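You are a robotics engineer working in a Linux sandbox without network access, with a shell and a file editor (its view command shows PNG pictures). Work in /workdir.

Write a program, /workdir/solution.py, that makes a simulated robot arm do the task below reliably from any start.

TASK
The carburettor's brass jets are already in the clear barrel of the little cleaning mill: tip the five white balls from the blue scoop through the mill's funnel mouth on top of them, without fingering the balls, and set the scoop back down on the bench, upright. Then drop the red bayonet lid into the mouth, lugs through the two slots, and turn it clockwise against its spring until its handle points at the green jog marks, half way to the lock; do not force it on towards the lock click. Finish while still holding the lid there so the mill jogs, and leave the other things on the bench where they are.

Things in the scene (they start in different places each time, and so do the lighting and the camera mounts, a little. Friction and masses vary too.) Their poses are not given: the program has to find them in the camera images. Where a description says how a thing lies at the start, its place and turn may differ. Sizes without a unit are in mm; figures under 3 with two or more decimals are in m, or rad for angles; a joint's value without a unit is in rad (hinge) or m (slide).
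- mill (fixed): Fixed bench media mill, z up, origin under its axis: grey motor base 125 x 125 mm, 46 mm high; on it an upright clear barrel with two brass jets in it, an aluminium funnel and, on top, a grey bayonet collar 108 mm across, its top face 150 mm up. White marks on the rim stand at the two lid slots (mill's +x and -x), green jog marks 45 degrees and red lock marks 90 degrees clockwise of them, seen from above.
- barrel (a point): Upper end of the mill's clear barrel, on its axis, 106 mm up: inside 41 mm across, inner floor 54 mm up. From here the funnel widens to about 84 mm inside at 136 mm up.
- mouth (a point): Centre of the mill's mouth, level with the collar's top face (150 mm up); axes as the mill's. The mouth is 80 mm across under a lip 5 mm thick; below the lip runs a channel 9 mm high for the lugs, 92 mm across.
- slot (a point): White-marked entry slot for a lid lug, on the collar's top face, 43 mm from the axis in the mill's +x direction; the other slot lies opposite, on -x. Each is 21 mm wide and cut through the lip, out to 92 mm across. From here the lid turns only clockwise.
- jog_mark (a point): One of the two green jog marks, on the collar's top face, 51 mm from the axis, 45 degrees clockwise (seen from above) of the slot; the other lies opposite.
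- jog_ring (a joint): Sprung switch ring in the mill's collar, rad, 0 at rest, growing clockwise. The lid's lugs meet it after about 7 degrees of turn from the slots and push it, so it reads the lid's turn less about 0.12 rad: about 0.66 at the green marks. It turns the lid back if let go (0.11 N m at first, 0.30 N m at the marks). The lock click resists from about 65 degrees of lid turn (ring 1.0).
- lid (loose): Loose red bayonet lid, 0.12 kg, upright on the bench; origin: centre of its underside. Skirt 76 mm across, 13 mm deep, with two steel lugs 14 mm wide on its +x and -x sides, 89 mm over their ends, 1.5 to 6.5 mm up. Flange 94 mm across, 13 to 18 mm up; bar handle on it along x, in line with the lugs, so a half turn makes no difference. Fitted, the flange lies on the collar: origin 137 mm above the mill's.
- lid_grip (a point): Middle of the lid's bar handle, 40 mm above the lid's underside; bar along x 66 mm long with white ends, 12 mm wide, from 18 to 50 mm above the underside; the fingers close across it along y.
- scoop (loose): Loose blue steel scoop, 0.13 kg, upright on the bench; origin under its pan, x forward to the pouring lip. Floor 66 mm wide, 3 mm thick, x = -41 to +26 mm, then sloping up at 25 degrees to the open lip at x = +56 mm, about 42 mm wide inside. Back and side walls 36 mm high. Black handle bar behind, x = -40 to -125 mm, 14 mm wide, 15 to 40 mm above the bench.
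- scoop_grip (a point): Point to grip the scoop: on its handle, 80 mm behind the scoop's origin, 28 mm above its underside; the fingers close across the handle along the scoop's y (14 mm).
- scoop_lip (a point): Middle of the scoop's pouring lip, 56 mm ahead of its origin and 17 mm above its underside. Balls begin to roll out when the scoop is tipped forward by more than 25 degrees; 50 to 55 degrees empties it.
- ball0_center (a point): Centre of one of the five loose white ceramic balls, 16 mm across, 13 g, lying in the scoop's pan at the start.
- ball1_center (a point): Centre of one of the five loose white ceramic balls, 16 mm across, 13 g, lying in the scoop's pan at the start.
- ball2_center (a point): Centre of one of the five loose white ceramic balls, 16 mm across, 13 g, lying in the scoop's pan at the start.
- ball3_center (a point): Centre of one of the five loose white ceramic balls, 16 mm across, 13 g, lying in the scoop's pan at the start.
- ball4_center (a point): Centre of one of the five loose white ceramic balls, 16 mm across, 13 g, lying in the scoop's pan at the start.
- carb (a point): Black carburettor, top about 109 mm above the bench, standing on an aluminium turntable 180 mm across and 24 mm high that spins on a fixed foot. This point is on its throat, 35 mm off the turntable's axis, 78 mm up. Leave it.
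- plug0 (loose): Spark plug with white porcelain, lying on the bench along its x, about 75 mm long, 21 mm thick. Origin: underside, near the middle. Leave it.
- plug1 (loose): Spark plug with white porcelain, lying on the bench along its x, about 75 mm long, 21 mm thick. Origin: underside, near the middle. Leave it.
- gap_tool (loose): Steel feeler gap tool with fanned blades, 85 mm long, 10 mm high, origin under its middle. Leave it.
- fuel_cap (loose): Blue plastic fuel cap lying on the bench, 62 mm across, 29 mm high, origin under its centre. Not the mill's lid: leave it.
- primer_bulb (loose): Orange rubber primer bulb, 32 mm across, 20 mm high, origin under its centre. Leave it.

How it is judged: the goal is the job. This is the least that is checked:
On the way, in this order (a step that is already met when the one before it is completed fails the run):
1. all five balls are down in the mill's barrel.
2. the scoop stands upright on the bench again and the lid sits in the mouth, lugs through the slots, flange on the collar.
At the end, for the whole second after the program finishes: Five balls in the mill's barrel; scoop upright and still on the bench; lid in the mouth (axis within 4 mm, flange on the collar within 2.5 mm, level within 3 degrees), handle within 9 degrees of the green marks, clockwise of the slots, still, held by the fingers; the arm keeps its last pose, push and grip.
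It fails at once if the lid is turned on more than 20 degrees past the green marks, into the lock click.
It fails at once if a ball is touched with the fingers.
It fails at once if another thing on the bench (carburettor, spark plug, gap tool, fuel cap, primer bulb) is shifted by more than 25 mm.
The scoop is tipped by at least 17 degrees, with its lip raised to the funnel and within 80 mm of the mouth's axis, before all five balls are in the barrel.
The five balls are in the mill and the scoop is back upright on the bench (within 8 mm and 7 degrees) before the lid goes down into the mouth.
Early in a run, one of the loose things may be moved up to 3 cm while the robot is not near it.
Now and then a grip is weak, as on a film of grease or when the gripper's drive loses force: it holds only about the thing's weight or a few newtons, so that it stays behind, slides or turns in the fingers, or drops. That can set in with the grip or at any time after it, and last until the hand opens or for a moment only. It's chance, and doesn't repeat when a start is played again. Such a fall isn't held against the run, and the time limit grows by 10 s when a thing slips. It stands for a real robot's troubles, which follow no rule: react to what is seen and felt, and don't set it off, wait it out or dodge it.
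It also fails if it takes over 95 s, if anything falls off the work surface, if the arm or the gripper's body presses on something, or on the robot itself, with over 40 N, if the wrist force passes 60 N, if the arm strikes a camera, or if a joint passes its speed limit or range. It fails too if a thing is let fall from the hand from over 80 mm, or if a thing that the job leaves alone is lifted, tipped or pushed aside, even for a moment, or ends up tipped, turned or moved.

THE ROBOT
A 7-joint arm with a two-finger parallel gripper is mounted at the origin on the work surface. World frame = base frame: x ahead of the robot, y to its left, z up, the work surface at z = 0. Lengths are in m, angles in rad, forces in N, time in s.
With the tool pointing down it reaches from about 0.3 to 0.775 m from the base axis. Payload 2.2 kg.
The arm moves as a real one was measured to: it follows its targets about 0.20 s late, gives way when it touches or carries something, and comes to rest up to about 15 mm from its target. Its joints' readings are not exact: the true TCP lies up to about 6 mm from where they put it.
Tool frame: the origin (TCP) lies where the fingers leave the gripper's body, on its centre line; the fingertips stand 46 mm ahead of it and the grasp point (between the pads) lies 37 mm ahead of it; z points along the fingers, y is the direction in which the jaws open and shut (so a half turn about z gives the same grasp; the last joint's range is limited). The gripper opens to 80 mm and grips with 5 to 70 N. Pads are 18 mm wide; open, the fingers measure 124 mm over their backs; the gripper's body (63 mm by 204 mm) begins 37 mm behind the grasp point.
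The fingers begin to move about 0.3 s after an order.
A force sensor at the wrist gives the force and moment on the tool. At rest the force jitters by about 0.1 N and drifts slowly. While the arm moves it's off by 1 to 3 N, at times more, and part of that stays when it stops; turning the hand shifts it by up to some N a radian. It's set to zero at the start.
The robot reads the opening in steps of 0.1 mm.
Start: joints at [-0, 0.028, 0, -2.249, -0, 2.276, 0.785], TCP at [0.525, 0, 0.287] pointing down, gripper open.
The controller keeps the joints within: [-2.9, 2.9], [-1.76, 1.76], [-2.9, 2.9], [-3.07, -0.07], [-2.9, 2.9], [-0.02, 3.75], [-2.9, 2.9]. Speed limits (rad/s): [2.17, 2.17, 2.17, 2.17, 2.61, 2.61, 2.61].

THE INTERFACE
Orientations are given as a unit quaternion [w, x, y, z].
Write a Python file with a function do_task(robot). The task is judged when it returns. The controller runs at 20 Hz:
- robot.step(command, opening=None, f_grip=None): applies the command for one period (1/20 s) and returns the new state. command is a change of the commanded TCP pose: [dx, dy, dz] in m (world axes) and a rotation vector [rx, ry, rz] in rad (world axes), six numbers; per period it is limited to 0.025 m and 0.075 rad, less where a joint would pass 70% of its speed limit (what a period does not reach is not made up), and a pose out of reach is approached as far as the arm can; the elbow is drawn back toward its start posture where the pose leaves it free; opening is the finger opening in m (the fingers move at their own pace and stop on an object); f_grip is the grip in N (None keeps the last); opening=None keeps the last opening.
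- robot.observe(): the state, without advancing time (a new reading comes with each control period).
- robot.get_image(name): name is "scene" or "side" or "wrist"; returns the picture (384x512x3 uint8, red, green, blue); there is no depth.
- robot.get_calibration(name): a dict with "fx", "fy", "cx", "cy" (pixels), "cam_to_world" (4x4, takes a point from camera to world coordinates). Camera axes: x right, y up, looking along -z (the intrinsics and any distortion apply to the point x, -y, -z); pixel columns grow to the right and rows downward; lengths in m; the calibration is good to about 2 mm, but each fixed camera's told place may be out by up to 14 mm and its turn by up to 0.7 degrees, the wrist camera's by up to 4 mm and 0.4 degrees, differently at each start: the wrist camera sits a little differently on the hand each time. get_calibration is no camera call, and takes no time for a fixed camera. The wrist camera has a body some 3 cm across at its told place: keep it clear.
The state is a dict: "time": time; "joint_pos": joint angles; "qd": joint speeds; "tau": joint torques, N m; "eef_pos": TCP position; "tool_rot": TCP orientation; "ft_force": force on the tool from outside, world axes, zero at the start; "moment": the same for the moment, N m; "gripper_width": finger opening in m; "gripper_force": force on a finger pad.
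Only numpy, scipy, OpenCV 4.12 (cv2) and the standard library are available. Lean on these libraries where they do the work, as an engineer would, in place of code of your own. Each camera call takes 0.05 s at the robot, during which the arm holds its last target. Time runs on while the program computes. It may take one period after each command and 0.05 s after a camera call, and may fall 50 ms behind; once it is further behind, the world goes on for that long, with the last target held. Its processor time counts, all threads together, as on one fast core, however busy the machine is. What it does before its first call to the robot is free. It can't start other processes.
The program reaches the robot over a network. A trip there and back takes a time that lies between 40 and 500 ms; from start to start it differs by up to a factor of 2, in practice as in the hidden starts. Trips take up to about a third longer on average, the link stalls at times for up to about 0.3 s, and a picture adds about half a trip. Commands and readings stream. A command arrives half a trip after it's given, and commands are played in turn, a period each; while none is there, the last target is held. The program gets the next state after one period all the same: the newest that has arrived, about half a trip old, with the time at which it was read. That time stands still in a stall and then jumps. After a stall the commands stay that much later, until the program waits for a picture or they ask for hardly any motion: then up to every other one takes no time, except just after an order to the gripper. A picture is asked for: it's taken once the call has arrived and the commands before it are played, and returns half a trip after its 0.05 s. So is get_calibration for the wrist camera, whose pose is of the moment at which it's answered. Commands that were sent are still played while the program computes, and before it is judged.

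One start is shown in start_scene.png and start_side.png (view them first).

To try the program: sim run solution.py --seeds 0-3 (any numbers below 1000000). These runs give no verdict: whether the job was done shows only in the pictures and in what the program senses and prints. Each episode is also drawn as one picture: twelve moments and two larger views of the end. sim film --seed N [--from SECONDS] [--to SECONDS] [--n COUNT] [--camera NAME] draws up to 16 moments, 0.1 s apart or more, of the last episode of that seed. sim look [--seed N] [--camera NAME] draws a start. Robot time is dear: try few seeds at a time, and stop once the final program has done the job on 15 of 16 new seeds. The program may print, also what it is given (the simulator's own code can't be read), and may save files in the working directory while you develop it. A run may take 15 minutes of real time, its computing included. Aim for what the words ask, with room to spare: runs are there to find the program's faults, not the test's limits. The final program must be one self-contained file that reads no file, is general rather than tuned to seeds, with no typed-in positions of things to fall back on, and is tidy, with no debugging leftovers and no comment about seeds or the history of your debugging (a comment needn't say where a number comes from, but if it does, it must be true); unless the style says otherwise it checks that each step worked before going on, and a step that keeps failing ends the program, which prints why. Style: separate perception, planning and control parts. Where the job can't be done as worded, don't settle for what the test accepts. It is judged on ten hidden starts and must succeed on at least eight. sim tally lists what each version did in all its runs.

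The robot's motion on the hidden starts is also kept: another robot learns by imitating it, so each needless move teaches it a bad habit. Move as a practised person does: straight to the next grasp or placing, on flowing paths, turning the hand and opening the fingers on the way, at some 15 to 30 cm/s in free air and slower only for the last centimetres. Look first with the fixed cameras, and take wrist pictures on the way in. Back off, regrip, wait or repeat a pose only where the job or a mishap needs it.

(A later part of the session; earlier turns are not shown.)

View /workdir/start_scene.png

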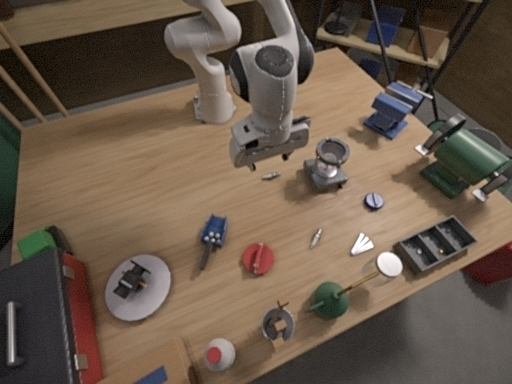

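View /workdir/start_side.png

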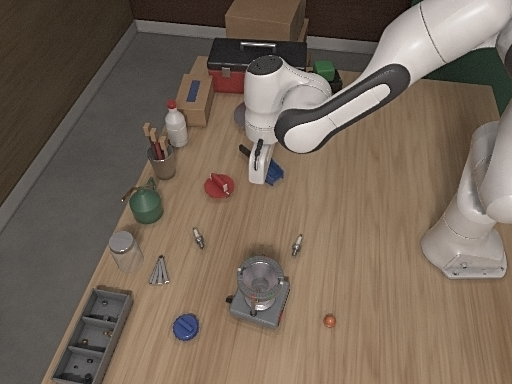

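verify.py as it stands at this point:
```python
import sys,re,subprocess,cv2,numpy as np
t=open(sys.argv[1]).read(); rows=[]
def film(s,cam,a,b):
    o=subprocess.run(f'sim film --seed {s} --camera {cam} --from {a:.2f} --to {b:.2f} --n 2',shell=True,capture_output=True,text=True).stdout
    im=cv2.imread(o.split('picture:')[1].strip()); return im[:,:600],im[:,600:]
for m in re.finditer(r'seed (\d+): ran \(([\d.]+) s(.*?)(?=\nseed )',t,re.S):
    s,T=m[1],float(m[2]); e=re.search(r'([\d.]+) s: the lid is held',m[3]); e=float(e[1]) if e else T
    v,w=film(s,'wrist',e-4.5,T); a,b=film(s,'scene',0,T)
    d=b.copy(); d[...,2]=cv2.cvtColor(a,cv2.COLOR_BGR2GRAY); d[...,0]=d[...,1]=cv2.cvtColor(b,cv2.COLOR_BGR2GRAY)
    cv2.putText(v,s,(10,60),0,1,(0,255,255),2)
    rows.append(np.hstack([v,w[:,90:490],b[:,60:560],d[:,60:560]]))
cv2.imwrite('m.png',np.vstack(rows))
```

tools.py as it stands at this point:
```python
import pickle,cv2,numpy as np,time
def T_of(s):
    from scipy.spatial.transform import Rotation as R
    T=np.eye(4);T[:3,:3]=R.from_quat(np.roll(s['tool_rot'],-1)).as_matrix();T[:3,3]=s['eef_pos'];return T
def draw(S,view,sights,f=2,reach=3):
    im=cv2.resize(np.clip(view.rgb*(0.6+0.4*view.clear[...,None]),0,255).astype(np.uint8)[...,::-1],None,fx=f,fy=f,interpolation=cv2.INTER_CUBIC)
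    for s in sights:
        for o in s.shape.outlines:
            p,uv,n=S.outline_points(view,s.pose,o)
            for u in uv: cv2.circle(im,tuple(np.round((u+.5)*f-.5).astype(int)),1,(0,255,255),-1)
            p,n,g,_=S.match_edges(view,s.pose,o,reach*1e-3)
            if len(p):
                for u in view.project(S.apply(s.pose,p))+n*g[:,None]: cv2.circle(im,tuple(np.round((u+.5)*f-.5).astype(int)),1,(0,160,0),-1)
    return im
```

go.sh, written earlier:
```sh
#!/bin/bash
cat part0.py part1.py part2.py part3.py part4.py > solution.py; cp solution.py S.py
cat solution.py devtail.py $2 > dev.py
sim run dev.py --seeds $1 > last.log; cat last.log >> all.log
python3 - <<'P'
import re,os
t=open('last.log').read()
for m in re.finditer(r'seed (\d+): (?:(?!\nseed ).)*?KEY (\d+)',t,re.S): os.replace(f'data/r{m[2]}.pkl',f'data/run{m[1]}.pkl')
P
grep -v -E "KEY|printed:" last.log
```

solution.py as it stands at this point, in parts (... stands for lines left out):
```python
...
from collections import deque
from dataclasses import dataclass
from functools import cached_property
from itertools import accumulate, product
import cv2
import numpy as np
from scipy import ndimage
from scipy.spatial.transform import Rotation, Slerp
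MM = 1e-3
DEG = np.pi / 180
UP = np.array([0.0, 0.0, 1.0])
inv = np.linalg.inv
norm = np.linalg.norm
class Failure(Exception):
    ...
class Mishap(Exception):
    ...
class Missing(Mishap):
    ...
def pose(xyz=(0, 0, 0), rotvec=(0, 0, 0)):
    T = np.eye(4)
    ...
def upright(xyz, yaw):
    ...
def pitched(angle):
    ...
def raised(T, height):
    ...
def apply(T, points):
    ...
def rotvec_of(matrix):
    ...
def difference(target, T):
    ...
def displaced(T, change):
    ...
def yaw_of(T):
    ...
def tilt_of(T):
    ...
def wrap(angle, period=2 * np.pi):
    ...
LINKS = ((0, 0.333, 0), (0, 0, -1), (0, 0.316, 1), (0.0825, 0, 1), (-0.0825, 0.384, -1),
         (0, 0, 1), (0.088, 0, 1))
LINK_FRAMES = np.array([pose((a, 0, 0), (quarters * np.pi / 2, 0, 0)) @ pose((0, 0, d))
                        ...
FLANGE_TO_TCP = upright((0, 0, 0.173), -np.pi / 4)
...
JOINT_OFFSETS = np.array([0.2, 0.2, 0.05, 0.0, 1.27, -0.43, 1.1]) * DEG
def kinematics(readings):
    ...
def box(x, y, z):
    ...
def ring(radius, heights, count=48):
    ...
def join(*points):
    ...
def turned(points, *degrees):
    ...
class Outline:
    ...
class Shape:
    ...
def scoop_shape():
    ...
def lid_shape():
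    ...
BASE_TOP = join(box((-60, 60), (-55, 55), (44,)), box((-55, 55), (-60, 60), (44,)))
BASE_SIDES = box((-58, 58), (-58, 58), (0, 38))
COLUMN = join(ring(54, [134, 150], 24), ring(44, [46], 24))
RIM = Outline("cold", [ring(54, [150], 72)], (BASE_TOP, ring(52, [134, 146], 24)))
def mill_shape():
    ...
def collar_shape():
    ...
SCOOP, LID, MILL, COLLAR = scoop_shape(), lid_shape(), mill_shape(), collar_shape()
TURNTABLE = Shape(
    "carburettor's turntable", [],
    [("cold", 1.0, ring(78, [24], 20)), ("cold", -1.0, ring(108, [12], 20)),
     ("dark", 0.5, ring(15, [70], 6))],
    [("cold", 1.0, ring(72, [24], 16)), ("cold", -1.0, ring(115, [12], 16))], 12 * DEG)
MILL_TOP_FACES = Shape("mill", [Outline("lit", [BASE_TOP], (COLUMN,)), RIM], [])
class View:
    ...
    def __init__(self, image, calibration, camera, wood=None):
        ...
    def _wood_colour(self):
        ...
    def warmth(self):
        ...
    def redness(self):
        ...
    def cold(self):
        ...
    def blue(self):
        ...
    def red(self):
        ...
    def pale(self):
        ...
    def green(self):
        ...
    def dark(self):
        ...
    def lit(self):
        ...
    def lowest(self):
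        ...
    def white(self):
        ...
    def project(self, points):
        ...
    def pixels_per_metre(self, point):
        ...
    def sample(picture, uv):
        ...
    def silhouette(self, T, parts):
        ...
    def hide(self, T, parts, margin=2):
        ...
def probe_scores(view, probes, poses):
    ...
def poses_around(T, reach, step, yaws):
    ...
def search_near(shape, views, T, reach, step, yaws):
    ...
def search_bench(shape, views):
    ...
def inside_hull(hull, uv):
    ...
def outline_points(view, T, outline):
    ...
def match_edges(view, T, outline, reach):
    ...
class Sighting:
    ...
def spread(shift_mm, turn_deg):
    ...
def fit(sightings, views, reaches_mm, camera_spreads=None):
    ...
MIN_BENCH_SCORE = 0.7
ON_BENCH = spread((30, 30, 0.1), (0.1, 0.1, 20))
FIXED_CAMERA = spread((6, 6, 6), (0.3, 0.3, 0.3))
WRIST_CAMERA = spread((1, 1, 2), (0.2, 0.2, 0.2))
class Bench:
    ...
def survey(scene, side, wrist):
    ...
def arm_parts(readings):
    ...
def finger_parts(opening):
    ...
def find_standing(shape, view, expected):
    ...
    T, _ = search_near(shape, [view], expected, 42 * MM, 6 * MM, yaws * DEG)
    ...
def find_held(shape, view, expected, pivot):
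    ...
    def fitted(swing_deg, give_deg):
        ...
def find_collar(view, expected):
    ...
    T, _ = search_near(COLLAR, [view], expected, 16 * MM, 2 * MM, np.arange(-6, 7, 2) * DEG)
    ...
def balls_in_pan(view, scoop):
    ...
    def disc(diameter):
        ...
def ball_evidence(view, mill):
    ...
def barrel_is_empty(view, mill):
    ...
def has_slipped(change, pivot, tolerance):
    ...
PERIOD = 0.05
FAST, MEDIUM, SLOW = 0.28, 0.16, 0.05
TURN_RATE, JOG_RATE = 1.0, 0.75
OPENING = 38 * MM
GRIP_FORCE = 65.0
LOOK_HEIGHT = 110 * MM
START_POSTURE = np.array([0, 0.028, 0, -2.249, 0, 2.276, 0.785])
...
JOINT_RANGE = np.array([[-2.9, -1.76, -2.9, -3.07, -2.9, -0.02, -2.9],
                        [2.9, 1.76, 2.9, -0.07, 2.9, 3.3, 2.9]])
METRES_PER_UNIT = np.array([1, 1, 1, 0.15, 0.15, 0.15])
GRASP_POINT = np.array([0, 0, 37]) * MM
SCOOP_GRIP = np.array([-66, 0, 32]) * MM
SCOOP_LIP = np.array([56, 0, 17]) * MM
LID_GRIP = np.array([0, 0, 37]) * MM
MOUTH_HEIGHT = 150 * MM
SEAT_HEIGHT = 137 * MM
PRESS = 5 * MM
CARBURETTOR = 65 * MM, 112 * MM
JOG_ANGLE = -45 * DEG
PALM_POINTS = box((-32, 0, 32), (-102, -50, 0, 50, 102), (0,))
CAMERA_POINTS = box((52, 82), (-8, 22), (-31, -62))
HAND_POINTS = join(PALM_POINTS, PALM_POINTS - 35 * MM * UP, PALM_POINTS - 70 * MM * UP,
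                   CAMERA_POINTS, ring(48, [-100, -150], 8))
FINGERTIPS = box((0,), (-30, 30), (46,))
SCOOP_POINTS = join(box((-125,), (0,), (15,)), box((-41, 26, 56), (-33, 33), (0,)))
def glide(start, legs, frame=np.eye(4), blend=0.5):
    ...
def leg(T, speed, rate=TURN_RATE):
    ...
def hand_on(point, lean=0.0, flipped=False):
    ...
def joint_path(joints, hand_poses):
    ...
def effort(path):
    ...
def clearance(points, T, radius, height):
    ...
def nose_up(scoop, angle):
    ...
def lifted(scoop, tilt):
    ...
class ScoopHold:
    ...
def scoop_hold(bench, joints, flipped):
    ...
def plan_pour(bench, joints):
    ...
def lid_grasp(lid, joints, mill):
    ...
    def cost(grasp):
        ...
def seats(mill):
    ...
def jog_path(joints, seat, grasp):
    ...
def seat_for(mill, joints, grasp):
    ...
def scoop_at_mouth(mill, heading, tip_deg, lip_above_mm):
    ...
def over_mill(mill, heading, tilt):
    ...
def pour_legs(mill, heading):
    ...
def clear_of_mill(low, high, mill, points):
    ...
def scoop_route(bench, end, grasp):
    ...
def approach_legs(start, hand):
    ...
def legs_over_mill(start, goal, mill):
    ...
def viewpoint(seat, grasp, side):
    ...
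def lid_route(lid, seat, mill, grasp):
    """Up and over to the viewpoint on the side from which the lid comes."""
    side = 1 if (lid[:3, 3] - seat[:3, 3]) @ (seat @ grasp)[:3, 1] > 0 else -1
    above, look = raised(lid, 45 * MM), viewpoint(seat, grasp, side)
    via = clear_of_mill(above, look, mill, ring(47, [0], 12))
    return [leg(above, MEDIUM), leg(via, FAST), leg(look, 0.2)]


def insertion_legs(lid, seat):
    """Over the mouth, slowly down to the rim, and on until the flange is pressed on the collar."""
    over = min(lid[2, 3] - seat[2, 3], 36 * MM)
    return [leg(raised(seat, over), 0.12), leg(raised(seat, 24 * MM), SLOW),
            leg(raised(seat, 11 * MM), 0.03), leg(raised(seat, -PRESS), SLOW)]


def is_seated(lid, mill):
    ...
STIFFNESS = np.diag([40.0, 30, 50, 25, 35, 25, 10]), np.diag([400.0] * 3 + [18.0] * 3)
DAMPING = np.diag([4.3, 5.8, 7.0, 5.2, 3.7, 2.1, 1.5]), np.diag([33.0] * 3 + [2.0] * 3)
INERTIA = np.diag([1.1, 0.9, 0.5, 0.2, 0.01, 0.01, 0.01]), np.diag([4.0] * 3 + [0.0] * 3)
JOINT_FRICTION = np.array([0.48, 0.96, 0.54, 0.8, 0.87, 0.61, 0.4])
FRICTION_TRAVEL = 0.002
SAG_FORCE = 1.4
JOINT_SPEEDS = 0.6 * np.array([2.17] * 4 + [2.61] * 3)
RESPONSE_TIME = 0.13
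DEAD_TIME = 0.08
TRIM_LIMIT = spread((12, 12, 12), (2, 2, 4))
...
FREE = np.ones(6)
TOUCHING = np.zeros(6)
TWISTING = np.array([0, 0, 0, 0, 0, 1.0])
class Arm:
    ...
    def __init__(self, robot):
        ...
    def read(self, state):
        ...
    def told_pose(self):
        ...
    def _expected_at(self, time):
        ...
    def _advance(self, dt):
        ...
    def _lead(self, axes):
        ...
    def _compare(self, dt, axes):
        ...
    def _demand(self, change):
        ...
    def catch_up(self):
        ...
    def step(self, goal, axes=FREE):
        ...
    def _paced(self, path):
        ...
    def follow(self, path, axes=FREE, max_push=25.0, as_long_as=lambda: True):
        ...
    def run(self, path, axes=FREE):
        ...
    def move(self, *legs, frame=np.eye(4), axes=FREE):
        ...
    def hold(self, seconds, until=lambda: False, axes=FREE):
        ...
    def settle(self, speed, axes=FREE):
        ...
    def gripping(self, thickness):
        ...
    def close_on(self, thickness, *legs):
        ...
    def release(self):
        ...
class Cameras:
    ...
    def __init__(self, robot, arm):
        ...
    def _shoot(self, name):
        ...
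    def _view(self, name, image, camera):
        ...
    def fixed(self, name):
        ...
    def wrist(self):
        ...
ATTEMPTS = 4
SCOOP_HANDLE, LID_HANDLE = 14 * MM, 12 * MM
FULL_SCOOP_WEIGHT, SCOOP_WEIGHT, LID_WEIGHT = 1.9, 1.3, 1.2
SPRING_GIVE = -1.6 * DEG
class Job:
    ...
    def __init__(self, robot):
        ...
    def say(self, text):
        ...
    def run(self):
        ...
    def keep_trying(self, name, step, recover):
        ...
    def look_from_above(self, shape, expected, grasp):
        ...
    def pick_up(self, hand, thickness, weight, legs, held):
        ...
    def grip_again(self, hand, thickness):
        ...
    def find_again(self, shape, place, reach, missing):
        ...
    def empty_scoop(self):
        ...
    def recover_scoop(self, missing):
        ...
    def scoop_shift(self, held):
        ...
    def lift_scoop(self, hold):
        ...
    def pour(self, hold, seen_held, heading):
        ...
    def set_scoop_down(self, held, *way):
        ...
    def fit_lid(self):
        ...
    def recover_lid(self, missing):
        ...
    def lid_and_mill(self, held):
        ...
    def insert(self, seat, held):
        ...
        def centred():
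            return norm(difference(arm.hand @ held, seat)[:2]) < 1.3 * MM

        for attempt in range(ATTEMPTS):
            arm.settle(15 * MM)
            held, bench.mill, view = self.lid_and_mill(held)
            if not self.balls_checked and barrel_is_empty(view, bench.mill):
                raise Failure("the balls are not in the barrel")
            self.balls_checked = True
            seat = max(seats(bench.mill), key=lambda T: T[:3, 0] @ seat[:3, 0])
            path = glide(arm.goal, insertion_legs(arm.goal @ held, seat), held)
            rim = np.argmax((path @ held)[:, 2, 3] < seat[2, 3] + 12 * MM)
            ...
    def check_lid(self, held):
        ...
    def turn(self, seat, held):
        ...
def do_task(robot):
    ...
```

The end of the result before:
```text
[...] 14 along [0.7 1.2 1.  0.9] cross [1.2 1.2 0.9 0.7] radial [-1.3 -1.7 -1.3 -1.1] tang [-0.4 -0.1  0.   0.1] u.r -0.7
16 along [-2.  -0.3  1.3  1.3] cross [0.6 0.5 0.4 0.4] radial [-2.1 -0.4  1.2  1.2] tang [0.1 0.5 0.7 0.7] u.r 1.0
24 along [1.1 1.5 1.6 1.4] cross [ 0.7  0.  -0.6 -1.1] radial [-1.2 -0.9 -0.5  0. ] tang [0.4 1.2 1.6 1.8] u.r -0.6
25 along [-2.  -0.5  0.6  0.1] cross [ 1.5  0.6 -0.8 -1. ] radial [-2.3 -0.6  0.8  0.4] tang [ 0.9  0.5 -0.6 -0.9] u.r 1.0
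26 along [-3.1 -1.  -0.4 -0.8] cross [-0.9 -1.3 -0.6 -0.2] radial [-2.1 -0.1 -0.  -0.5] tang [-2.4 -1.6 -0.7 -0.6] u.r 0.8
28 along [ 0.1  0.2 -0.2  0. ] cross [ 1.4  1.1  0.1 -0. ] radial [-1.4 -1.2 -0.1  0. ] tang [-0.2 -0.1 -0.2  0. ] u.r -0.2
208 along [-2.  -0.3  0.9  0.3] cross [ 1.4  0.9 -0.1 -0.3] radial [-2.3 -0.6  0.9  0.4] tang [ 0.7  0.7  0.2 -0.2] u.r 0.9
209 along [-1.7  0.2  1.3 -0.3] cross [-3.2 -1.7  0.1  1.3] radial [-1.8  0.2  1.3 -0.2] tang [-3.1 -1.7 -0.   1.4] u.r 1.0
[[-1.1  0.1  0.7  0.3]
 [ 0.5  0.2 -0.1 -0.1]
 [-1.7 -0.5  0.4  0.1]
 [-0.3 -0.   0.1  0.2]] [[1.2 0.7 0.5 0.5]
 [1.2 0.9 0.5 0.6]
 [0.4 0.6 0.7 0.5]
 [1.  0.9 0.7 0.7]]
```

```bash
cd /workdir && sim run solution.py --seeds 504-507 | tee g2.log; sim tally | tail -1; python3 verify.py g2.log
```

View /workdir/m.png

```text
seed 504: ran (34.82 s, 0.45 s of it while the program computed)
  peaks (forces smoothed over 0.04 s; joint_speed as a share of its limit): {'wrist_N': 14.17, 'joint_speed': 0.33}
  printed:
     16.9 s: the scoop is empty and back on the bench
     27.2 s: the lid caught on the rim
     33.5 s: the lid is held at the green marks
seed 505: ran (36.71 s, 0.52 s of it while the program computed)
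  peaks (forces smoothed over 0.04 s; joint_speed as a share of its limit): {'wrist_N': 13.05, 'joint_speed': 0.43}
  printed:
     18.5 s: the scoop is empty and back on the bench
     28.6 s: the lid caught on the rim
     35.4 s: the lid is held at the green marks
seed 506: ran (32.57 s, 0.54 s of it while the program computed)
  peaks (forces smoothed over 0.04 s; joint_speed as a share of its limit): {'wrist_N': 8.68, 'joint_speed': 0.52}
  printed:
      5.7 s: the grip is weak; gripping again
     19.6 s: the scoop is empty and back on the bench
     31.1 s: the lid is held at the green marks
seed 507: ran (29.81 s, 0.47 s of it while the program computed)
  peaks (forces smoothed over 0.04 s; joint_speed as a share of its limit): {'wrist_N': 9.28, 'joint_speed': 0.46}
  printed:
     18.2 s: the scoop is empty and back on the bench
     28.4 s: the lid is held at the green marks
seed 504 drawn, picture: /workdir/pics/film_112_504.png
seed 505 drawn, picture: /workdir/pics/film_112_505.png
seed 506 drawn, picture: /workdir/pics/film_112_506.png
seed 507 drawn, picture: /workdir/pics/film_112_507.png
4 run
version 23, solution.py as it stands: 8 runs, on seeds 500-507; peak wrist force 14 N, highest fall 58 mm, largest shift of a thing to be left alone 0 mm
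```

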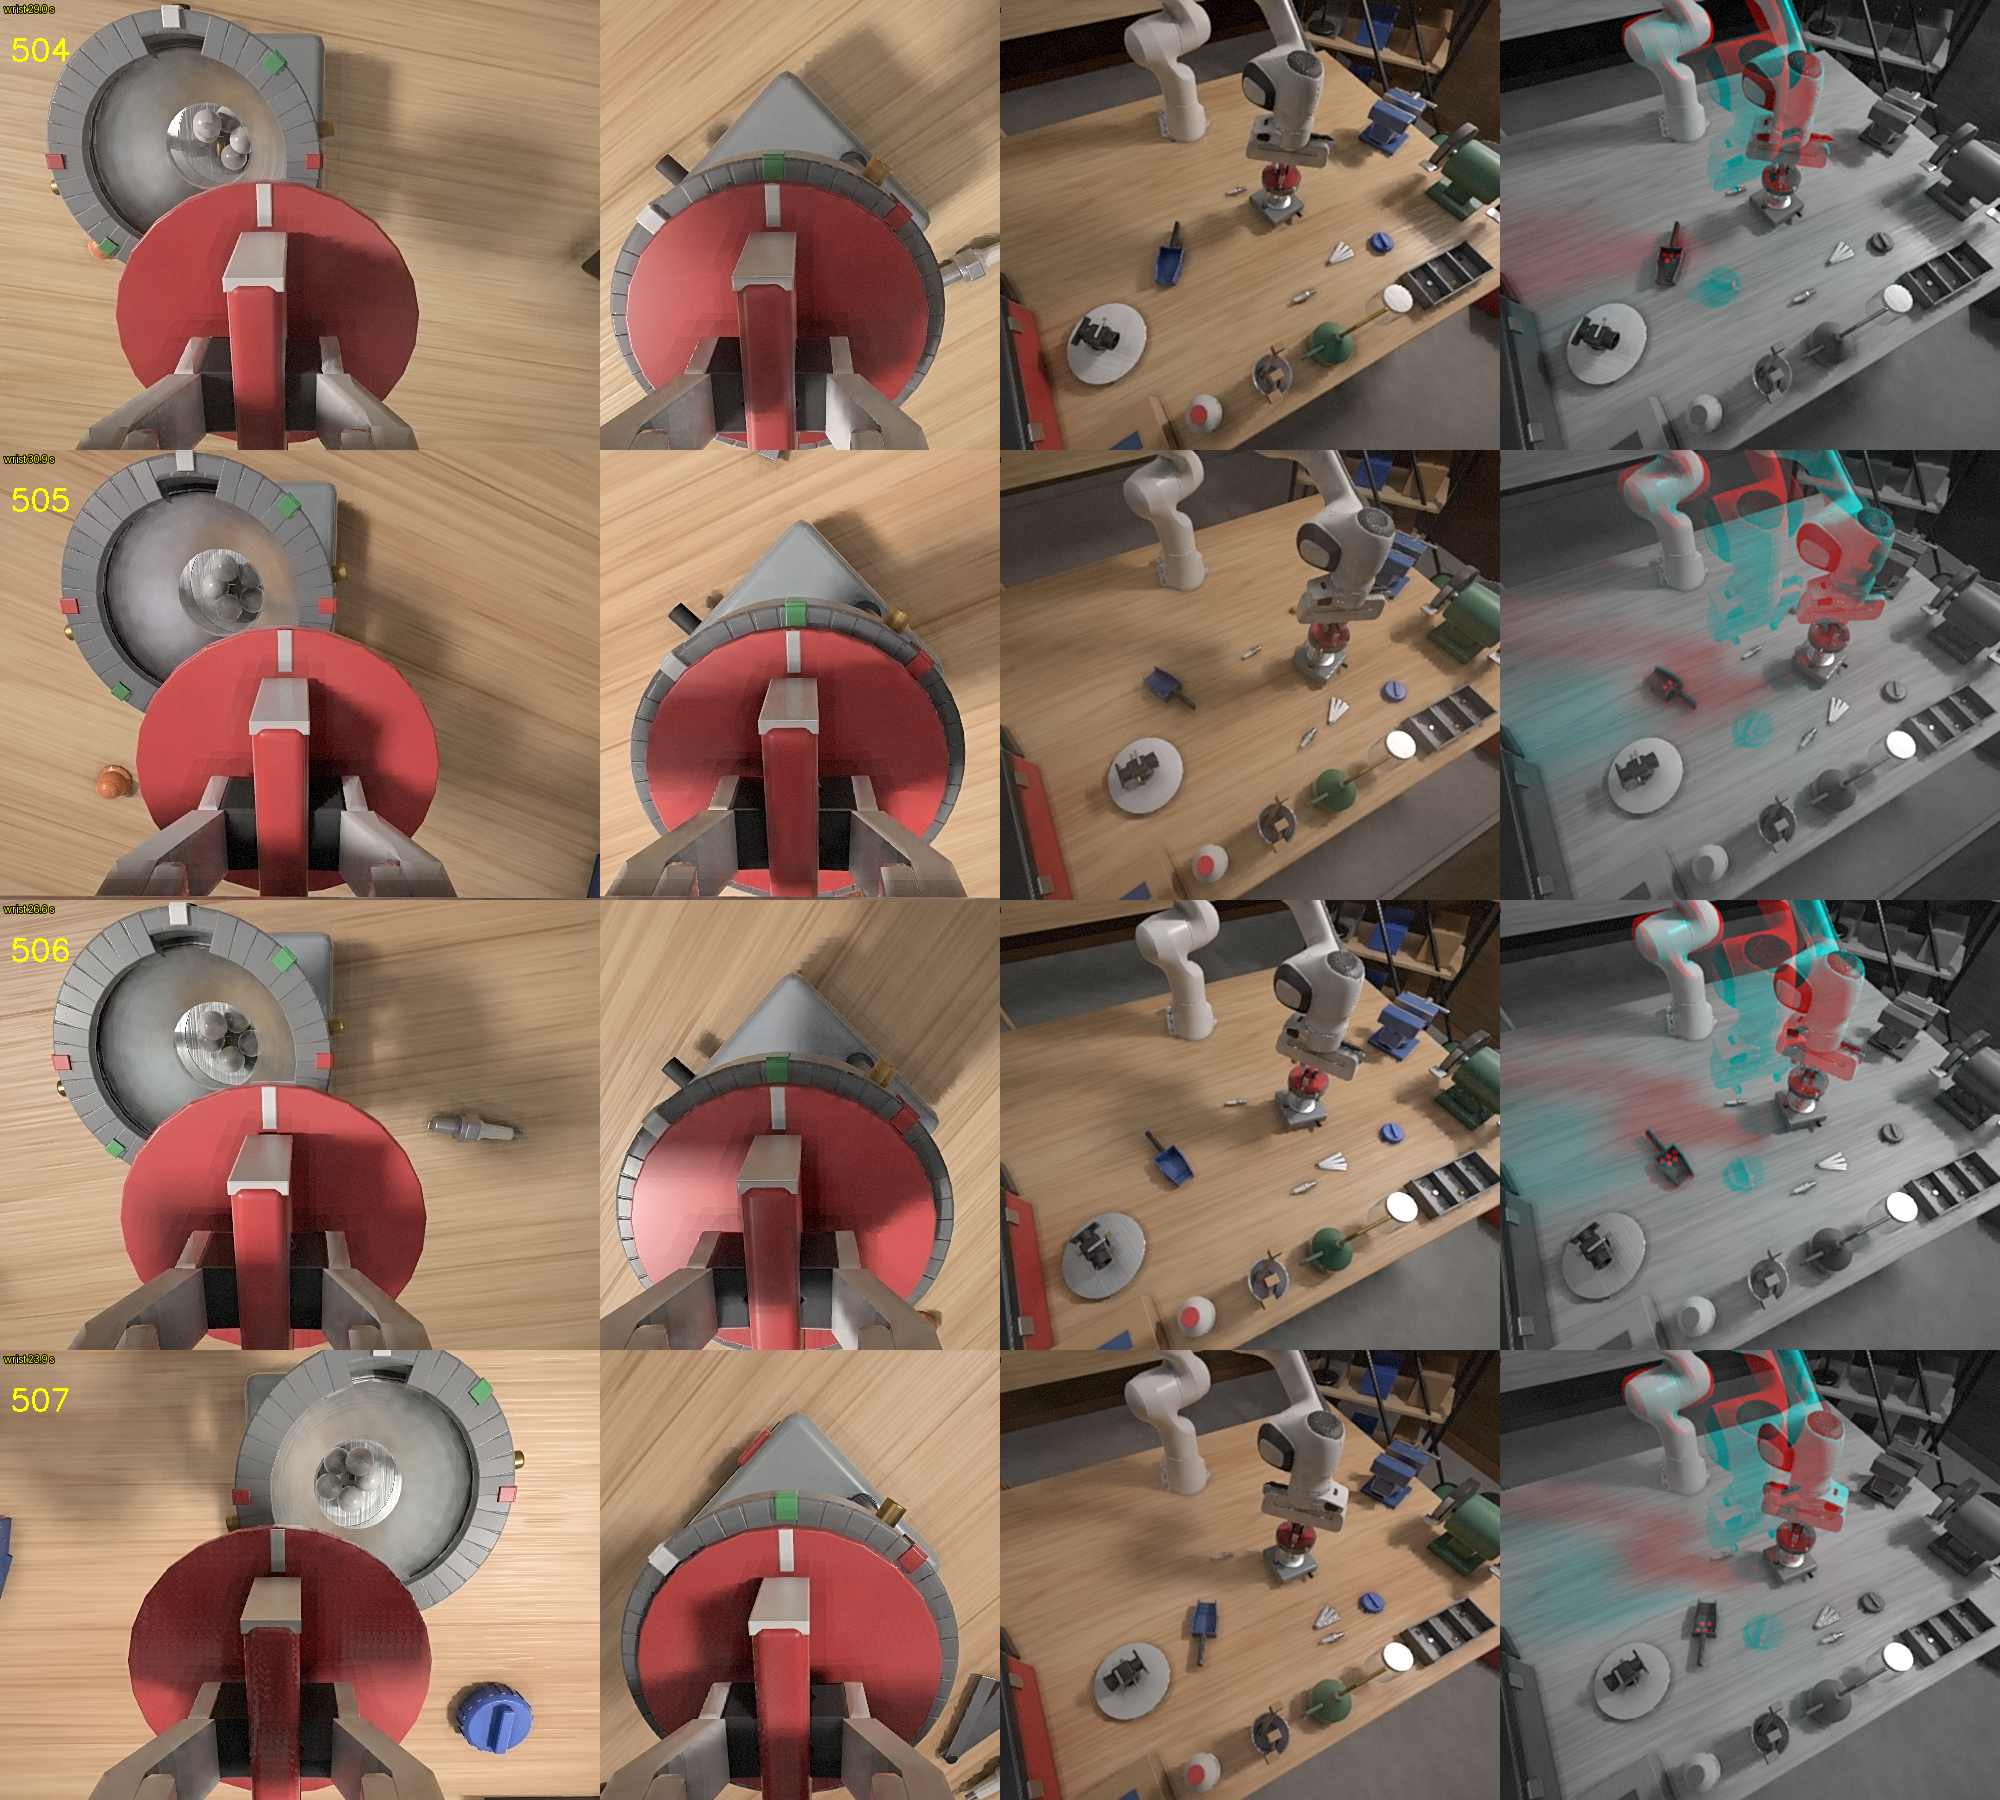

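```bash
cd /workdir && cat > f10.py <<'P'
Job.empty_scoop=lambda s: None
def barrel_is_empty(v,m): return False
def _meas(s,seat,held):
    s.arm.settle(5*MM,TOUCHING); h2,m2,_=s.lid_and_mill(held); lid=s.arm.hand@h2; R=s.arm.hand[:3,:3].T
    true=R@(lid[:3,3]-m2[:3,3]-SEAT_HEIGHT*UP)*1e3; fk=R@((s.arm.hand@held)[:3,3]-seat[:3,3])*1e3
    print('MEAS hand axes: seen',true,'fk',fk,'bias',true-fk); raise Failure('dev stop')
Job.turn=_meas
_say=Job.say
def _say2(s,t):
    _say(s,t)
    if 'rim' in t:
        import sys; f=sys._getframe(1).f_locals; _meas(s,f['seat'],f['held'])
Job.say=_say2
P
./go.sh 504-505 f10.py | grep -v peaks; ./go.sh 500-501 f10.py | grep -v peaks
```

```text
seed 504: ran (12.48 s, 0.33 s of it while the program computed)
      0.7 s: the scoop is empty and back on the bench
           # 4.8 close_on [ 0.1  0.2  0.4 -0.8  0.3  0.7]
           # held lid [-0.4  2.3  1.5  0.4 -0.   0.3] [(0.92, 141)]
           # collar [-2.4 -2.1  1.7 -0.   0.   0.9] 0.81 195
     10.4 s: the lid caught on the rim
           # held lid [ 0.4 -0.2  0.3  0.1 -0.   0.3] [(0.89, 137)]
           # collar [-0.2  0.  -1.4  0.   0.  -0.2] 0.69 71
    MEAS hand axes: seen [ 3.1 -0.6 -9.8] fk [ 2.5 -0.8 -8.1] bias [ 0.6  0.2 -1.7]
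    Stopped: dev stop.
seed 505: ran (15.13 s, 0.33 s of it while the program computed)
      0.8 s: the scoop is empty and back on the bench
           # 4.8 close_on [ 0.3 -0.7  0.3  3.  -0.1  2.9]
      5.8 s: the grip is weak; gripping again
           # 7.5 close_on [-0.3 -1.2  0.  11.5 -0.5 -6.6]
           # held lid [-2.2 -3.1  1.9 -0.4 -0.1  0.2] [(0.84, 127)]
           # collar [ 1.8  2.   0.6  0.  -0.   0.3] 0.84 187
           # at rim [ 1.2  0.3 13.1 -0.1 -0.2  0. ] push [0.7 0.3 0.5]
           # held lid [-0.6 -0.   1.3  0.1 -0.  -0.2] [(0.85, 129)]
           # collar [-0.1  0.5  0.6  0.   0.   0.1] 0.67 114
    MEAS hand axes: seen [0.6 1.2 1.1] fk [1.4 0.8 1.8] bias [-0.7  0.4 -0.7]
    Stopped: dev stop.
seed 504 drawn, picture: /workdir/pics/film_114_504.png
seed 505 drawn, picture: /workdir/pics/film_114_505.png
2 run
seed 500: ran (12.18 s, 0.22 s of it while the program computed)
      0.7 s: the scoop is empty and back on the bench
           # 4.2 close_on [ 0.3 -0.2  0.   0.7  0.9  0.5]
           # held lid [-1.9 -1.9 -0.1  0.1 -0.1  0.1] [(0.89, 134)]
           # collar [-1.8  3.2 -0.9 -0.  -0.  -0.3] 0.75 186
     10.0 s: the lid caught on the rim
           # held lid [ 0.2  0.1  0.2 -0.  -0.1 -0.1] [(0.86, 129)]
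           # collar [-0.2  0.2 -0.3  0.   0.   0.6] 0.42 42
    MEAS hand axes: seen [ 3.3 -1.  -9.9] fk [ 2.8 -1.1 -9.4] bias [ 0.5  0.1 -0.5]
    Stopped: dev stop.
seed 501: ran (13.56 s, 0.24 s of it while the program computed)
      1.2 s: the scoop is empty and back on the bench
           # 5.9 close_on [ 0.1 -0.7  0.3 -8.2 -0.1  4.6]
           # held lid [ 1.8 -0.6  1.2  0.1 -0.1 -0.2] [(0.85, 132)]
           # collar [-3.8  5.6  3.2  0.  -0.  -0.3] 0.69 132
           # at rim [-1.  -0.8 12.5 -0.4 -0.1  0.1] push [0.4 0.4 0.5]
           # held lid [-0.2 -0.1 -0.1 -0.1 -0.1  0.1] [(0.82, 128)]
           # collar [-0.7 -0.1  0.1  0.   0.  -0.1] 0.77 159
    MEAS hand axes: seen [-1.9 -0.4  0.7] fk [-1.  -0.6  0.6] bias [-0.9  0.2  0.1]
    Stopped: dev stop.
seed 500 drawn, picture: /workdir/pics/film_116_500.png
seed 501 drawn, picture: /workdir/pics/film_116_501.png
2 run
```

```bash
cd /workdir && python3 plot.py 504 6.5 11; cp m.png m1.png; cat > t32.py <<'P'
import sys; from tools import *; from S import *
np.set_printoptions(precision=1,suppress=True,linewidth=220)
for k in sys.argv[1:]:
    L=pickle.load(open(f'data/run{k}.pkl','rb')); f=[f for f in L['views'] if f[1][0][0]==COLLAR.name][0]; n=L['shots'][f[0]][3]; G=L['log'][n:n+58]
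    end=G[-1][1]
    for g in G[10::2]:
        h=kinematics(g[0]['joint_pos'])[0]; print('%.2f'%g[0]['time'],'goal',(g[1][:3,3]-end[:3,3])*1e3,'hand',difference(h,end)*[1e3,1e3,1e3,57,57,57],'lead',g[3][:3]*1e3,'trim',g[2][:3]*1e3,'F',np.array(g[0]['ft_force']))
    print()
P
python3 t32.py 504 500
```

```text
8.22 goal [-11.2 -11.6  43.4] hand [-35.8 -35.7  49.1   0.6  -0.   -0.3] lead [20.   9.1 -1. ] trim [ 0.3 -0.5 -0.3] F [-0.9 -0.3 -1. ]
8.34 goal [-4.8 -5.  40.8] hand [-28.8 -29.2  47.9   0.6   0.1  -0.4] lead [17.5  6.9 -0.8] trim [ 0.3 -0.5 -0.3] F [-0.  -0.1 -0.8]
8.44 goal [-1.2 -1.3 37.1] hand [-20.9 -22.   46.    0.4   0.1  -0.4] lead [13.6  3.7 -0.8] trim [ 0.3 -0.5 -0.4] F [ 0.2  0.2 -1.2]
8.53 goal [-0.1 -0.1 32.8] hand [-13.9 -15.4  43.8   0.1   0.2  -0.3] lead [10.3  1.5 -0.8] trim [ 0.3 -0.5 -0.3] F [ 0.2 -0.1 -0.3]
8.62 goal [ 0.   0.  28.7] hand [-8.3 -9.8 41.  -0.1  0.3 -0.3] lead [ 9.1  0.9 -0.4] trim [ 0.3 -0.5 -0.3] F [ 0.2  0.  -0.6]
8.74 goal [ 0.   0.  25.2] hand [-3.9 -5.3 36.9 -0.2  0.3 -0.2] lead [8.7 1.1 0.1] trim [ 0.3 -0.4 -0.3] F [-0.   0.4 -0.5]
8.84 goal [ 0.   0.  22.1] hand [-2.3 -3.3 32.8 -0.2  0.3 -0.1] lead [ 7.7  1.1 -0.1] trim [ 0.3 -0.4 -0.3] F [-0.1  0.5 -0.8]
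8.94 goal [ 0.  0. 19.] hand [-1.5 -2.  29.1 -0.2  0.2 -0.1] lead [ 6.2  0.8 -0.9] trim [ 0.3 -0.3 -0.3] F [-0.5  0.4 -1.4]
9.03 goal [ 0.   0.  17.3] hand [-1.  -1.  26.4 -0.1  0.2 -0. ] lead [4.1 0.3 2.3] trim [ 0.4 -0.3 -0.3] F [-0.1  0.5 -0.9]
9.13 goal [ 0.   0.  15.4] hand [-0.4  0.2 23.1 -0.1  0.1  0. ] lead [ 4.2  0.2 -2.5] trim [ 0.4 -0.3 -0.3] F [-0.   0.2 -0.7]
9.23 goal [ 0.   0.  11.1] hand [ 0.2  1.  20.1 -0.   0.   0. ] lead [ 3.9  0.1 -3.2] trim [ 0.4 -0.3 -0.3] F [-0.4  0.4 -1.1]
9.34 goal [0.  0.  6.4] hand [ 0.5  1.3 17.9  0.  -0.   0.1] lead [ 3.7  0.1 -3.3] trim [ 0.4 -0.3 -0.3] F [-0.1  0.1 -0.8]
9.44 goal [0.  0.  2.7] hand [ 0.4  1.2 15.1  0.  -0.   0. ] lead [ 3.4  0.  -1.9] trim [ 0.4 -0.3 -0.3] F [ 0.1  0.3 -0.5]
9.52 goal [0.  0.  0.6] hand [ 0.8  1.2 13.6  0.  -0.2  0. ] lead [ 3.1 -0.   0.2] trim [ 0.4 -0.3 -0.3] F [-2.3 -0.2  6.3]
9.64 goal [0. 0. 0.] hand [ 1.5  1.3 13.6  0.1 -0.6  0. ] lead [ 2.9 -0.1  1.6] trim [ 0.4 -0.3 -0.3] F [-4.1 -0.5  8.4]
9.74 goal [0. 0. 0.] hand [ 1.4  1.2 13.4  0.1 -0.6  0.1] lead [ 2.9 -0.   1.9] trim [ 0.4 -0.3 -0.3] F [-5.5 -0.9 10.7]
9.82 goal [0. 0. 0.] hand [ 1.3  1.2 13.3  0.1 -0.7  0.1] lead [2.9 0.  1.8] trim [ 0.4 -0.3 -0.3] F [-5.6 -1.  10.8]
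9.94 goal [0. 0. 0.] hand [ 1.2  1.2 13.2  0.1 -0.8  0.1] lead [2.9 0.  1.8] trim [ 0.4 -0.3 -0.3] F [-5.6 -1.  11.1]
10.03 goal [0. 0. 0.] hand [ 1.2  1.2 13.2  0.1 -0.8  0.1] lead [2.9 0.  1.8] trim [ 0.4 -0.3 -0.3] F [-5.9 -1.1 11.2]
10.13 goal [0. 0. 0.] hand [ 1.2  1.2 13.1  0.1 -0.8  0.1] lead [2.9 0.  1.8] trim [ 0.4 -0.3 -0.3] F [-5.9 -1.  11.6]
10.24 goal [0. 0. 0.] hand [ 1.2  1.2 13.2  0.1 -0.8  0.1] lead [2.9 0.  1.8] trim [ 0.4 -0.3 -0.3] F [-5.9 -1.2 11.6]
10.34 goal [0. 0. 0.] hand [ 1.2  1.2 13.2  0.1 -0.8  0.1] lead [2.9 0.  1.8] trim [ 0.4 -0.3 -0.3] F [-5.9 -1.  11.5]
10.44 goal [0. 0. 0.] hand [ 1.1  1.2 13.2  0.1 -0.8  0.1] lead [2.9 0.  1.8] trim [ 0.4 -0.3 -0.3] F [-5.9 -1.2 11.7]

7.77 goal [-18.1 -14.1  44.6] hand [-42.  -32.1  49.4   0.2  -0.1   0.4] lead [21.8 10.6  2.2] trim [1.4 0.2 0.2] F [-0.8 -0.8 -1.7]
7.87 goal [-9.6 -7.5 42.5] hand [-35.9 -26.6  49.1   0.2  -0.1   0.3] lead [20.4  9.5  2.3] trim [1.4 0.2 0.2] F [-0.2  0.2 -1.7]
7.97 goal [-3.5 -2.8 39.5] hand [-28.1 -20.1  47.8   0.2   0.    0.3] lead [16.8  6.7  2.6] trim [1.4 0.2 0.1] F [-0.3  0.5 -1.5]
8.07 goal [-0.7 -0.5 35.5] hand [-19.2 -12.9  45.5   0.2   0.1   0.2] lead [12.5  3.7  2.4] trim [1.4 0.2 0.1] F [ 0.1  0.5 -1.7]
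8.18 goal [-0.  -0.  31.2] hand [-11.5  -7.3  42.8   0.2   0.2   0.1] lead [10.4  2.1  1.5] trim [1.4 0.1 0.1] F [ 0.5  0.3 -1.4]
8.27 goal [ 0.   0.  27.3] hand [-6.4 -3.5 39.7  0.1  0.2  0.1] lead [10.   1.7  1.3] trim [1.5 0.1 0.1] F [ 0.5  1.  -1.6]
8.35 goal [ 0.  0. 24.] hand [-3.8 -1.8 36.5  0.   0.3  0. ] lead [9.9 1.5 1.4] trim [1.5 0.1 0.1] F [ 0.3  0.1 -1.8]
8.47 goal [ 0.  0. 21.] hand [-2.5 -1.1 32.4 -0.1  0.5 -0. ] lead [9.2 1.  1.1] trim [1.5 0.  0.1] F [ 0.1  0.2 -1.7]
8.57 goal [ 0.   0.  17.7] hand [-1.5 -0.7 28.8 -0.1  0.4 -0. ] lead [7.7 0.3 0.3] trim [1.5 0.  0.1] F [ 0.2 -0.  -1.7]
8.65 goal [ 0.   0.  17.7] hand [-0.8 -0.5 26.4 -0.1  0.3 -0.1] lead [ 5.8 -0.6  3.6] trim [1.5 0.  0.1] F [ 0.1  0.  -2. ]
8.78 goal [ 0.   0.  13.8] hand [ 0.3  0.  22.3 -0.   0.1 -0.1] lead [ 5.5 -0.7 -1.1] trim [1.6 0.  0.1] F [ 0.1 -0.1 -1.4]
8.88 goal [0.  0.  9.3] hand [ 1.1  0.3 19.4  0.  -0.  -0.1] lead [ 5.3 -0.7 -1.6] trim [1.6 0.  0.1] F [ 0.4  0.4 -2.1]
8.96 goal [0.  0.  4.8] hand [ 1.5  0.3 17.8  0.  -0.1 -0.1] lead [ 5.1 -0.8 -1.1] trim [1.6 0.  0.1] F [ 0.1  0.  -1.6]
9.07 goal [0.  0.  1.7] hand [ 1.4  0.4 14.9  0.  -0.1 -0.1] lead [ 4.8 -0.9  0.6] trim [1.6 0.  0.1] F [-2.4 -1.1  6.3]
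9.16 goal [0.  0.  0.3] hand [ 2.   0.7 15.   0.1 -0.4 -0.1] lead [ 4.7 -1.   2.4] trim [1.6 0.  0.1] F [-1.  -0.4  3.5]
9.27 goal [0. 0. 0.] hand [ 2.   0.9 14.7  0.1 -0.5 -0.1] lead [ 4.6 -1.   3.2] trim [1.6 0.  0.1] F [-3.3 -1.3  7.6]
9.34 goal [0. 0. 0.] hand [ 2.   1.  14.6  0.1 -0.6 -0.1] lead [ 4.6 -0.9  3.3] trim [1.6 0.  0.1] F [-4.1 -1.6  9. ]
9.44 goal [0. 0. 0.] hand [ 2.   1.  14.6  0.1 -0.6 -0.1] lead [ 4.6 -0.9  3.3] trim [1.6 0.  0.1] F [-4.5 -1.8  9.5]
9.57 goal [0. 0. 0.] hand [ 1.9  1.  14.5  0.  -0.6 -0.1] lead [ 4.6 -0.9  3.2] trim [1.6 0.  0.1] F [-4.6 -1.8 10.1]
9.65 goal [0. 0. 0.] hand [ 1.9  1.  14.5  0.  -0.7 -0.1] lead [ 4.6 -0.9  3.2] trim [1.6 0.  0.1] F [-4.7 -1.7 10.2]
9.77 goal [0. 0. 0.] hand [ 1.9  1.  14.5 -0.  -0.7 -0.1] lead [ 4.6 -0.9  3.2] trim [1.6 0.  0.1] F [-4.9 -1.7 10.5]
9.87 goal [0. 0. 0.] hand [ 1.8  1.1 14.5 -0.  -0.7 -0.1] lead [ 4.6 -0.9  3.2] trim [1.6 0.  0.1] F [-4.9 -1.7 10.6]
9.97 goal [0. 0. 0.] hand [ 1.8  1.1 14.5 -0.1 -0.7 -0. ] lead [ 4.6 -0.9  3.2] trim [1.6 0.  0.1] F [-4.9 -1.7 10.6]
10.07 goal [0. 0. 0.] hand [ 1.8  1.1 14.4 -0.1 -0.7 -0. ] lead [ 4.6 -0.9  3.2] trim [1.6 0.  0.1] F [-4.9 -1.5 10.6]
```

```bash
cd /workdir && cat > t33.py <<'P'
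import sys; from tools import *; from S import *
np.set_printoptions(precision=1,suppress=True,linewidth=220); A=[]
for k in [int(a) for a in sys.argv[1:]] or [1,3,4,6,7,8,9,11,12,13,14,16,24,25,26,28,208,209,500,501,504,505]:
    L=pickle.load(open(f'data/run{k}.pkl','rb')); f=[f for f in L['views'] if f[1][0][0]==COLLAR.name][0]; n=L['shots'][f[0]][3]; G=L['log'][n:n+70]
    lid=[g for g in L['views'] if g[0]==f[0] and g[1][0][0]=='lid']; lid=max(lid,key=lambda g:g[1][0][3]); held=inv(f[2][0]@inv(L['mount']))@lid[1][0][2]; M=f[1][0][2]
    H=np.array([kinematics(g[0]['joint_pos'])[0] for g in G]); P=(H@held)[:,:3,3]-M[:3,3]-SEAT_HEIGHT*UP; R=H[-1][:3,:3] if 0 else H[20][:3,:3]
    side=np.sign((R.T@P[0])[1]); E=np.array([(R.T@P[np.argmax(P[:,2]<h*MM)])[:2]*[1e3,-1e3*side] for h in (24,18,15.5,12)]); A.append((side,E)); print(k,side,'yaw %.0f'%(np.arctan2(R[1,0],R[0,0])/DEG),'x',E[:,0],'y',E[:,1])
for s in (1,-1):
    E=np.array([e for a,e in A if a==s])
    if len(E): print(s,E.mean(0).T,E.std(0).T)
P
python3 t33.py
```

```text
1 1.0 yaw 21 x [-2.4 -0.2  0.2  1.1] y [0.  0.4 0.4 0.4]
3 1.0 yaw 4 x [-2.6 -0.6  0.1  0.3] y [-0.9  0.6  1.1  1.4]
4 1.0 yaw -19 x [-2.7 -0.6  0.1  0.5] y [-2.4 -1.  -0.5 -0.3]
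6 1.0 yaw -6 x [-2.3 -0.7  0.5  0.4] y [-2.6 -1.6 -0.9 -0.5]
7 1.0 yaw -13 x [-2.  -0.   0.8  0.9] y [-2.  -1.1 -0.4  0.1]
8 1.0 yaw 13 x [-3.2 -1.1 -0.1  0.4] y [-0.1  0.2  0.4  0.4]
9 1.0 yaw 13 x [-1.9  0.   0.9  1. ] y [0.7 1.2 1.2 0.7]
11 -1.0 yaw 158 x [0.4 0.4 0.2 0. ] y [-0.7  0.1  0.3  0.5]
12 -1.0 yaw 166 x [0.4 0.4 0.2 0.2] y [-1.3 -0.7 -0.5 -0.1]
13 -1.0 yaw 169 x [ 0.1  0.1  0.1 -0. ] y [-1.1 -0.6 -0.4 -0. ]
14 -1.0 yaw -163 x [0.9 1.4 1.2 1.1] y [-0.9 -0.6 -0.5 -0.4]
16 1.0 yaw -6 x [-2.7 -0.9 -0.1  0.6] y [-1.1  0.2  0.6  1.1]
24 -1.0 yaw -179 x [1.  1.2 1.1 0.9] y [-0.3  0.6  0.9  1.5]
25 1.0 yaw -5 x [-3.7 -1.5 -0.4  0.8] y [-0.7 -0.4 -0.4 -1.1]
26 1.0 yaw 10 x [-3.  -0.6 -0.1 -0.7] y [-3.  -1.9 -1.6 -0.8]
28 -1.0 yaw 159 x [ 0.3  0.3 -0.2 -0.6] y [-1.3 -1.  -0.6 -0.3]
208 1.0 yaw 2 x [-4.1 -1.8 -0.5  0.7] y [-0.5  0.1  0.2 -0.1]
209 1.0 yaw -22 x [-0.2  0.7  0.9 -0.2] y [-4.  -1.3 -0.1  1.3]
500 1.0 yaw -4 x [-2.1  0.1  1.   1.5] y [-1.  -0.   0.4  0.6]
501 -1.0 yaw -177 x [0.7 1.2 1.2 1. ] y [-0.9 -0.7 -0.7 -0.6]
504 1.0 yaw 10 x [-1.9 -0.1  0.2  0.6] y [-1.5  0.6  0.8  1.1]
505 1.0 yaw 23 x [-2.7  1.   1.   1.1] y [ 0.1 -0.  -0.  -0.2]
1 [[-2.5 -0.4  0.3  0.6]
 [-1.3 -0.3  0.1  0.3]] [[0.9 0.7 0.5 0.5]
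 [1.3 0.9 0.7 0.7]]
-1 [[ 0.5  0.7  0.6  0.4]
 [-0.9 -0.4 -0.2  0.1]] [[0.3 0.5 0.5 0.6]
 [0.3 0.5 0.5 0.7]]
```

```bash
cd /workdir && cp solution.py bak/solution_v23.py && python3 - <<'P'
s=open('part2.py').read()
s=s.replace('''def insertion_legs(''','''def aim_for(seat, lid):
    """A little short of the seat, as the arm runs on after a sideways move and the lugs have
    hardly any play."""
    way = (seat[:3, 3] - lid[:3, 3]) * (1, 1, 0)
    return pose(-0.9 * MM * way / norm(way)) @ seat


def insertion_legs(''')
open('part2.py','w').write(s)
s=open('part4.py').read()
s=s.replace("norm(difference(arm.hand @ held, seat)[:2]) < 1.3 * MM","norm(difference(arm.hand @ held, aim)[:2]) < 1.3 * MM")
s=s.replace('''            path = glide(arm.goal, insertion_legs(arm.goal @ held, seat), held)
''','''            aim = aim_for(seat, arm.goal @ held)
            path = glide(arm.goal, insertion_legs(arm.goal @ held, aim), held)
''')
open('part4.py','w').write(s)
P
sed -n '/def insert/,/will not go/p' part4.py; ./go.sh 504-505 f10.py | grep -E "rim|MEAS"; ./go.sh 500-501 f10.py | grep -E "rim|MEAS"; python3 t33.py 500 501 504 505
```

```text
    def insert(self, seat, held):
        """Lowers the lid through the slots; returns its seat and its pose in the hand."""
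        arm, bench = self.arm, self.bench

        def centred():
            return norm(difference(arm.hand @ held, aim)[:2]) < 1.3 * MM

        for attempt in range(ATTEMPTS):
            arm.settle(15 * MM)
            held, bench.mill, view = self.lid_and_mill(held)
            if not self.balls_checked and barrel_is_empty(view, bench.mill):
                raise Failure("the balls are not in the barrel")
            self.balls_checked = True
            seat = max(seats(bench.mill), key=lambda T: T[:3, 0] @ seat[:3, 0])
            aim = aim_for(seat, arm.goal @ held)
            path = glide(arm.goal, insertion_legs(arm.goal @ held, aim), held)
            rim = np.argmax((path @ held)[:, 2, 3] < seat[2, 3] + 12 * MM)
            arm.run(path[:rim])
            arm.hold(0.5, centred)
            arm.follow(path[rim:], TOUCHING, max_push=14.0)
            if arm.hold(0.6 + arm.trip, lambda: is_seated(arm.hand @ held, bench.mill), TOUCHING):
                arm.load = 0.0
                return seat, held
            self.say("the lid caught on the rim")
            arm.move(leg(raised(seat, 32 * MM), 2 * SLOW),
                     leg(viewpoint(seat, inv(held), (-1) ** attempt), MEDIUM), frame=held)
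        raise Failure("the lid will not go into the mouth")
           # at rim [-0.4  0.7 13.   0.  -0.   0. ] push [0.4 0.3 0.7]
    MEAS hand axes: seen [ 0.  -0.5  0.4] fk [-0.4 -0.3  1.6] bias [ 0.4 -0.3 -1.3]
           # at rim [ 0.8 -0.7 13.1 -0.  -0.1 -0. ] push [0.5 0.5 0.6]
    MEAS hand axes: seen [0.  1.3 0.9] fk [0.3 1.1 0.7] bias [-0.3  0.2  0.1]
     10.0 s: the lid caught on the rim
    MEAS hand axes: seen [ 3.3 -0.4 -9.9] fk [ 2.7 -1.  -8.9] bias [ 0.6  0.7 -1. ]
           # at rim [-0.3 -1.3 11.8 -0.4 -0.1  0.1] push [0.4 0.6 0.4]
    MEAS hand axes: seen [-2.  -0.9  1.1] fk [-1.3 -1.3  1. ] bias [-0.7  0.4  0. ]
500 1.0 yaw -4 x [-2.9 -0.8 -0.1  0.7] y [-1.7 -0.8 -0.5 -0.3]
501 -1.0 yaw -177 x [0.1 0.6 0.6 0.4] y [-1.5 -1.4 -1.2 -1.2]
504 1.0 yaw 10 x [-2.8 -1.4 -0.6 -0.4] y [-1.9 -0.3  0.5  0.6]
505 1.0 yaw 23 x [-3.  -1.2  0.1  0.4] y [-0.8 -0.6 -0.7 -0.9]
1 [[-2.9 -1.2 -0.2  0.2]
 [-1.5 -0.6 -0.3 -0.2]] [[0.1 0.3 0.3 0.4]
 [0.5 0.2 0.5 0.6]]
-1 [[ 0.1  0.6  0.6  0.4]
 [-1.5 -1.4 -1.2 -1.2]] [[0. 0. 0. 0.]
 [0. 0. 0. 0.]]
```

```bash
cd /workdir && python3 - <<'P'
s=open('part2.py').read()
old=s[s.index('def aim_for'):s.index('def insertion_legs')]
new='''def aim_for(seat, lid):
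    """A little short of the seat if the lid moves away from the arm's base to get there. The arm
    runs on after a move, and it slides outward when it presses, so only an outward miss jams."""
    outward, way = (v / norm(v) for v in (seat[:2, 3], seat[:2, 3] - lid[:2, 3]))
    return pose((*(-1.4 * MM * max(way @ outward, 0) * outward), 0)) @ seat


'''
open('part2.py','w').write(s.replace(old,new))
P
./go.sh 500 f10.py | grep -E "rim|MEAS"; ./go.sh 504 f10.py | grep -E "rim|MEAS";  ./go.sh 208 f10.py | grep -E "rim|MEAS"; python3 t33.py 500 504 208
```

```text
           # at rim [-0.3 -0.5 13.4  0.  -0.1 -0.1] push [0.6 0.4 0.6]
    MEAS hand axes: seen [0.5 1.  0.8] fk [0.1 0.3 1.3] bias [ 0.4  0.7 -0.5]
           # at rim [-0.8  0.9 11.7  0.  -0.   0. ] push [0.7 0.5 0.7]
    MEAS hand axes: seen [ 0.1 -0.6  0.2] fk [-0.5 -0.5  1.7] bias [ 0.6 -0.1 -1.5]
           # at rim [-0.6 -0.5 12.9  0.  -0.  -0.1] push [0.4 0.3 0.6]
    MEAS hand axes: seen [0.2 1.2 1.5] fk [-0.4  0.8  1.3] bias [0.5 0.5 0.1]
500 1.0 yaw -4 x [-3.4 -1.7 -0.7 -0. ] y [-1.8 -1.  -0.6 -0.5]
504 1.0 yaw 10 x [-3.3 -1.6 -0.9 -0.7] y [-1.9  0.   0.7  0.9]
208 1.0 yaw 2 x [-4.3 -2.1 -1.6 -0.3] y [-0.9 -0.6 -0.5 -0.5]
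1 [[-3.7 -1.8 -1.1 -0.3]
 [-1.5 -0.5 -0.1 -0. ]] [[0.5 0.2 0.4 0.3]
 [0.5 0.4 0.6 0.6]]
```

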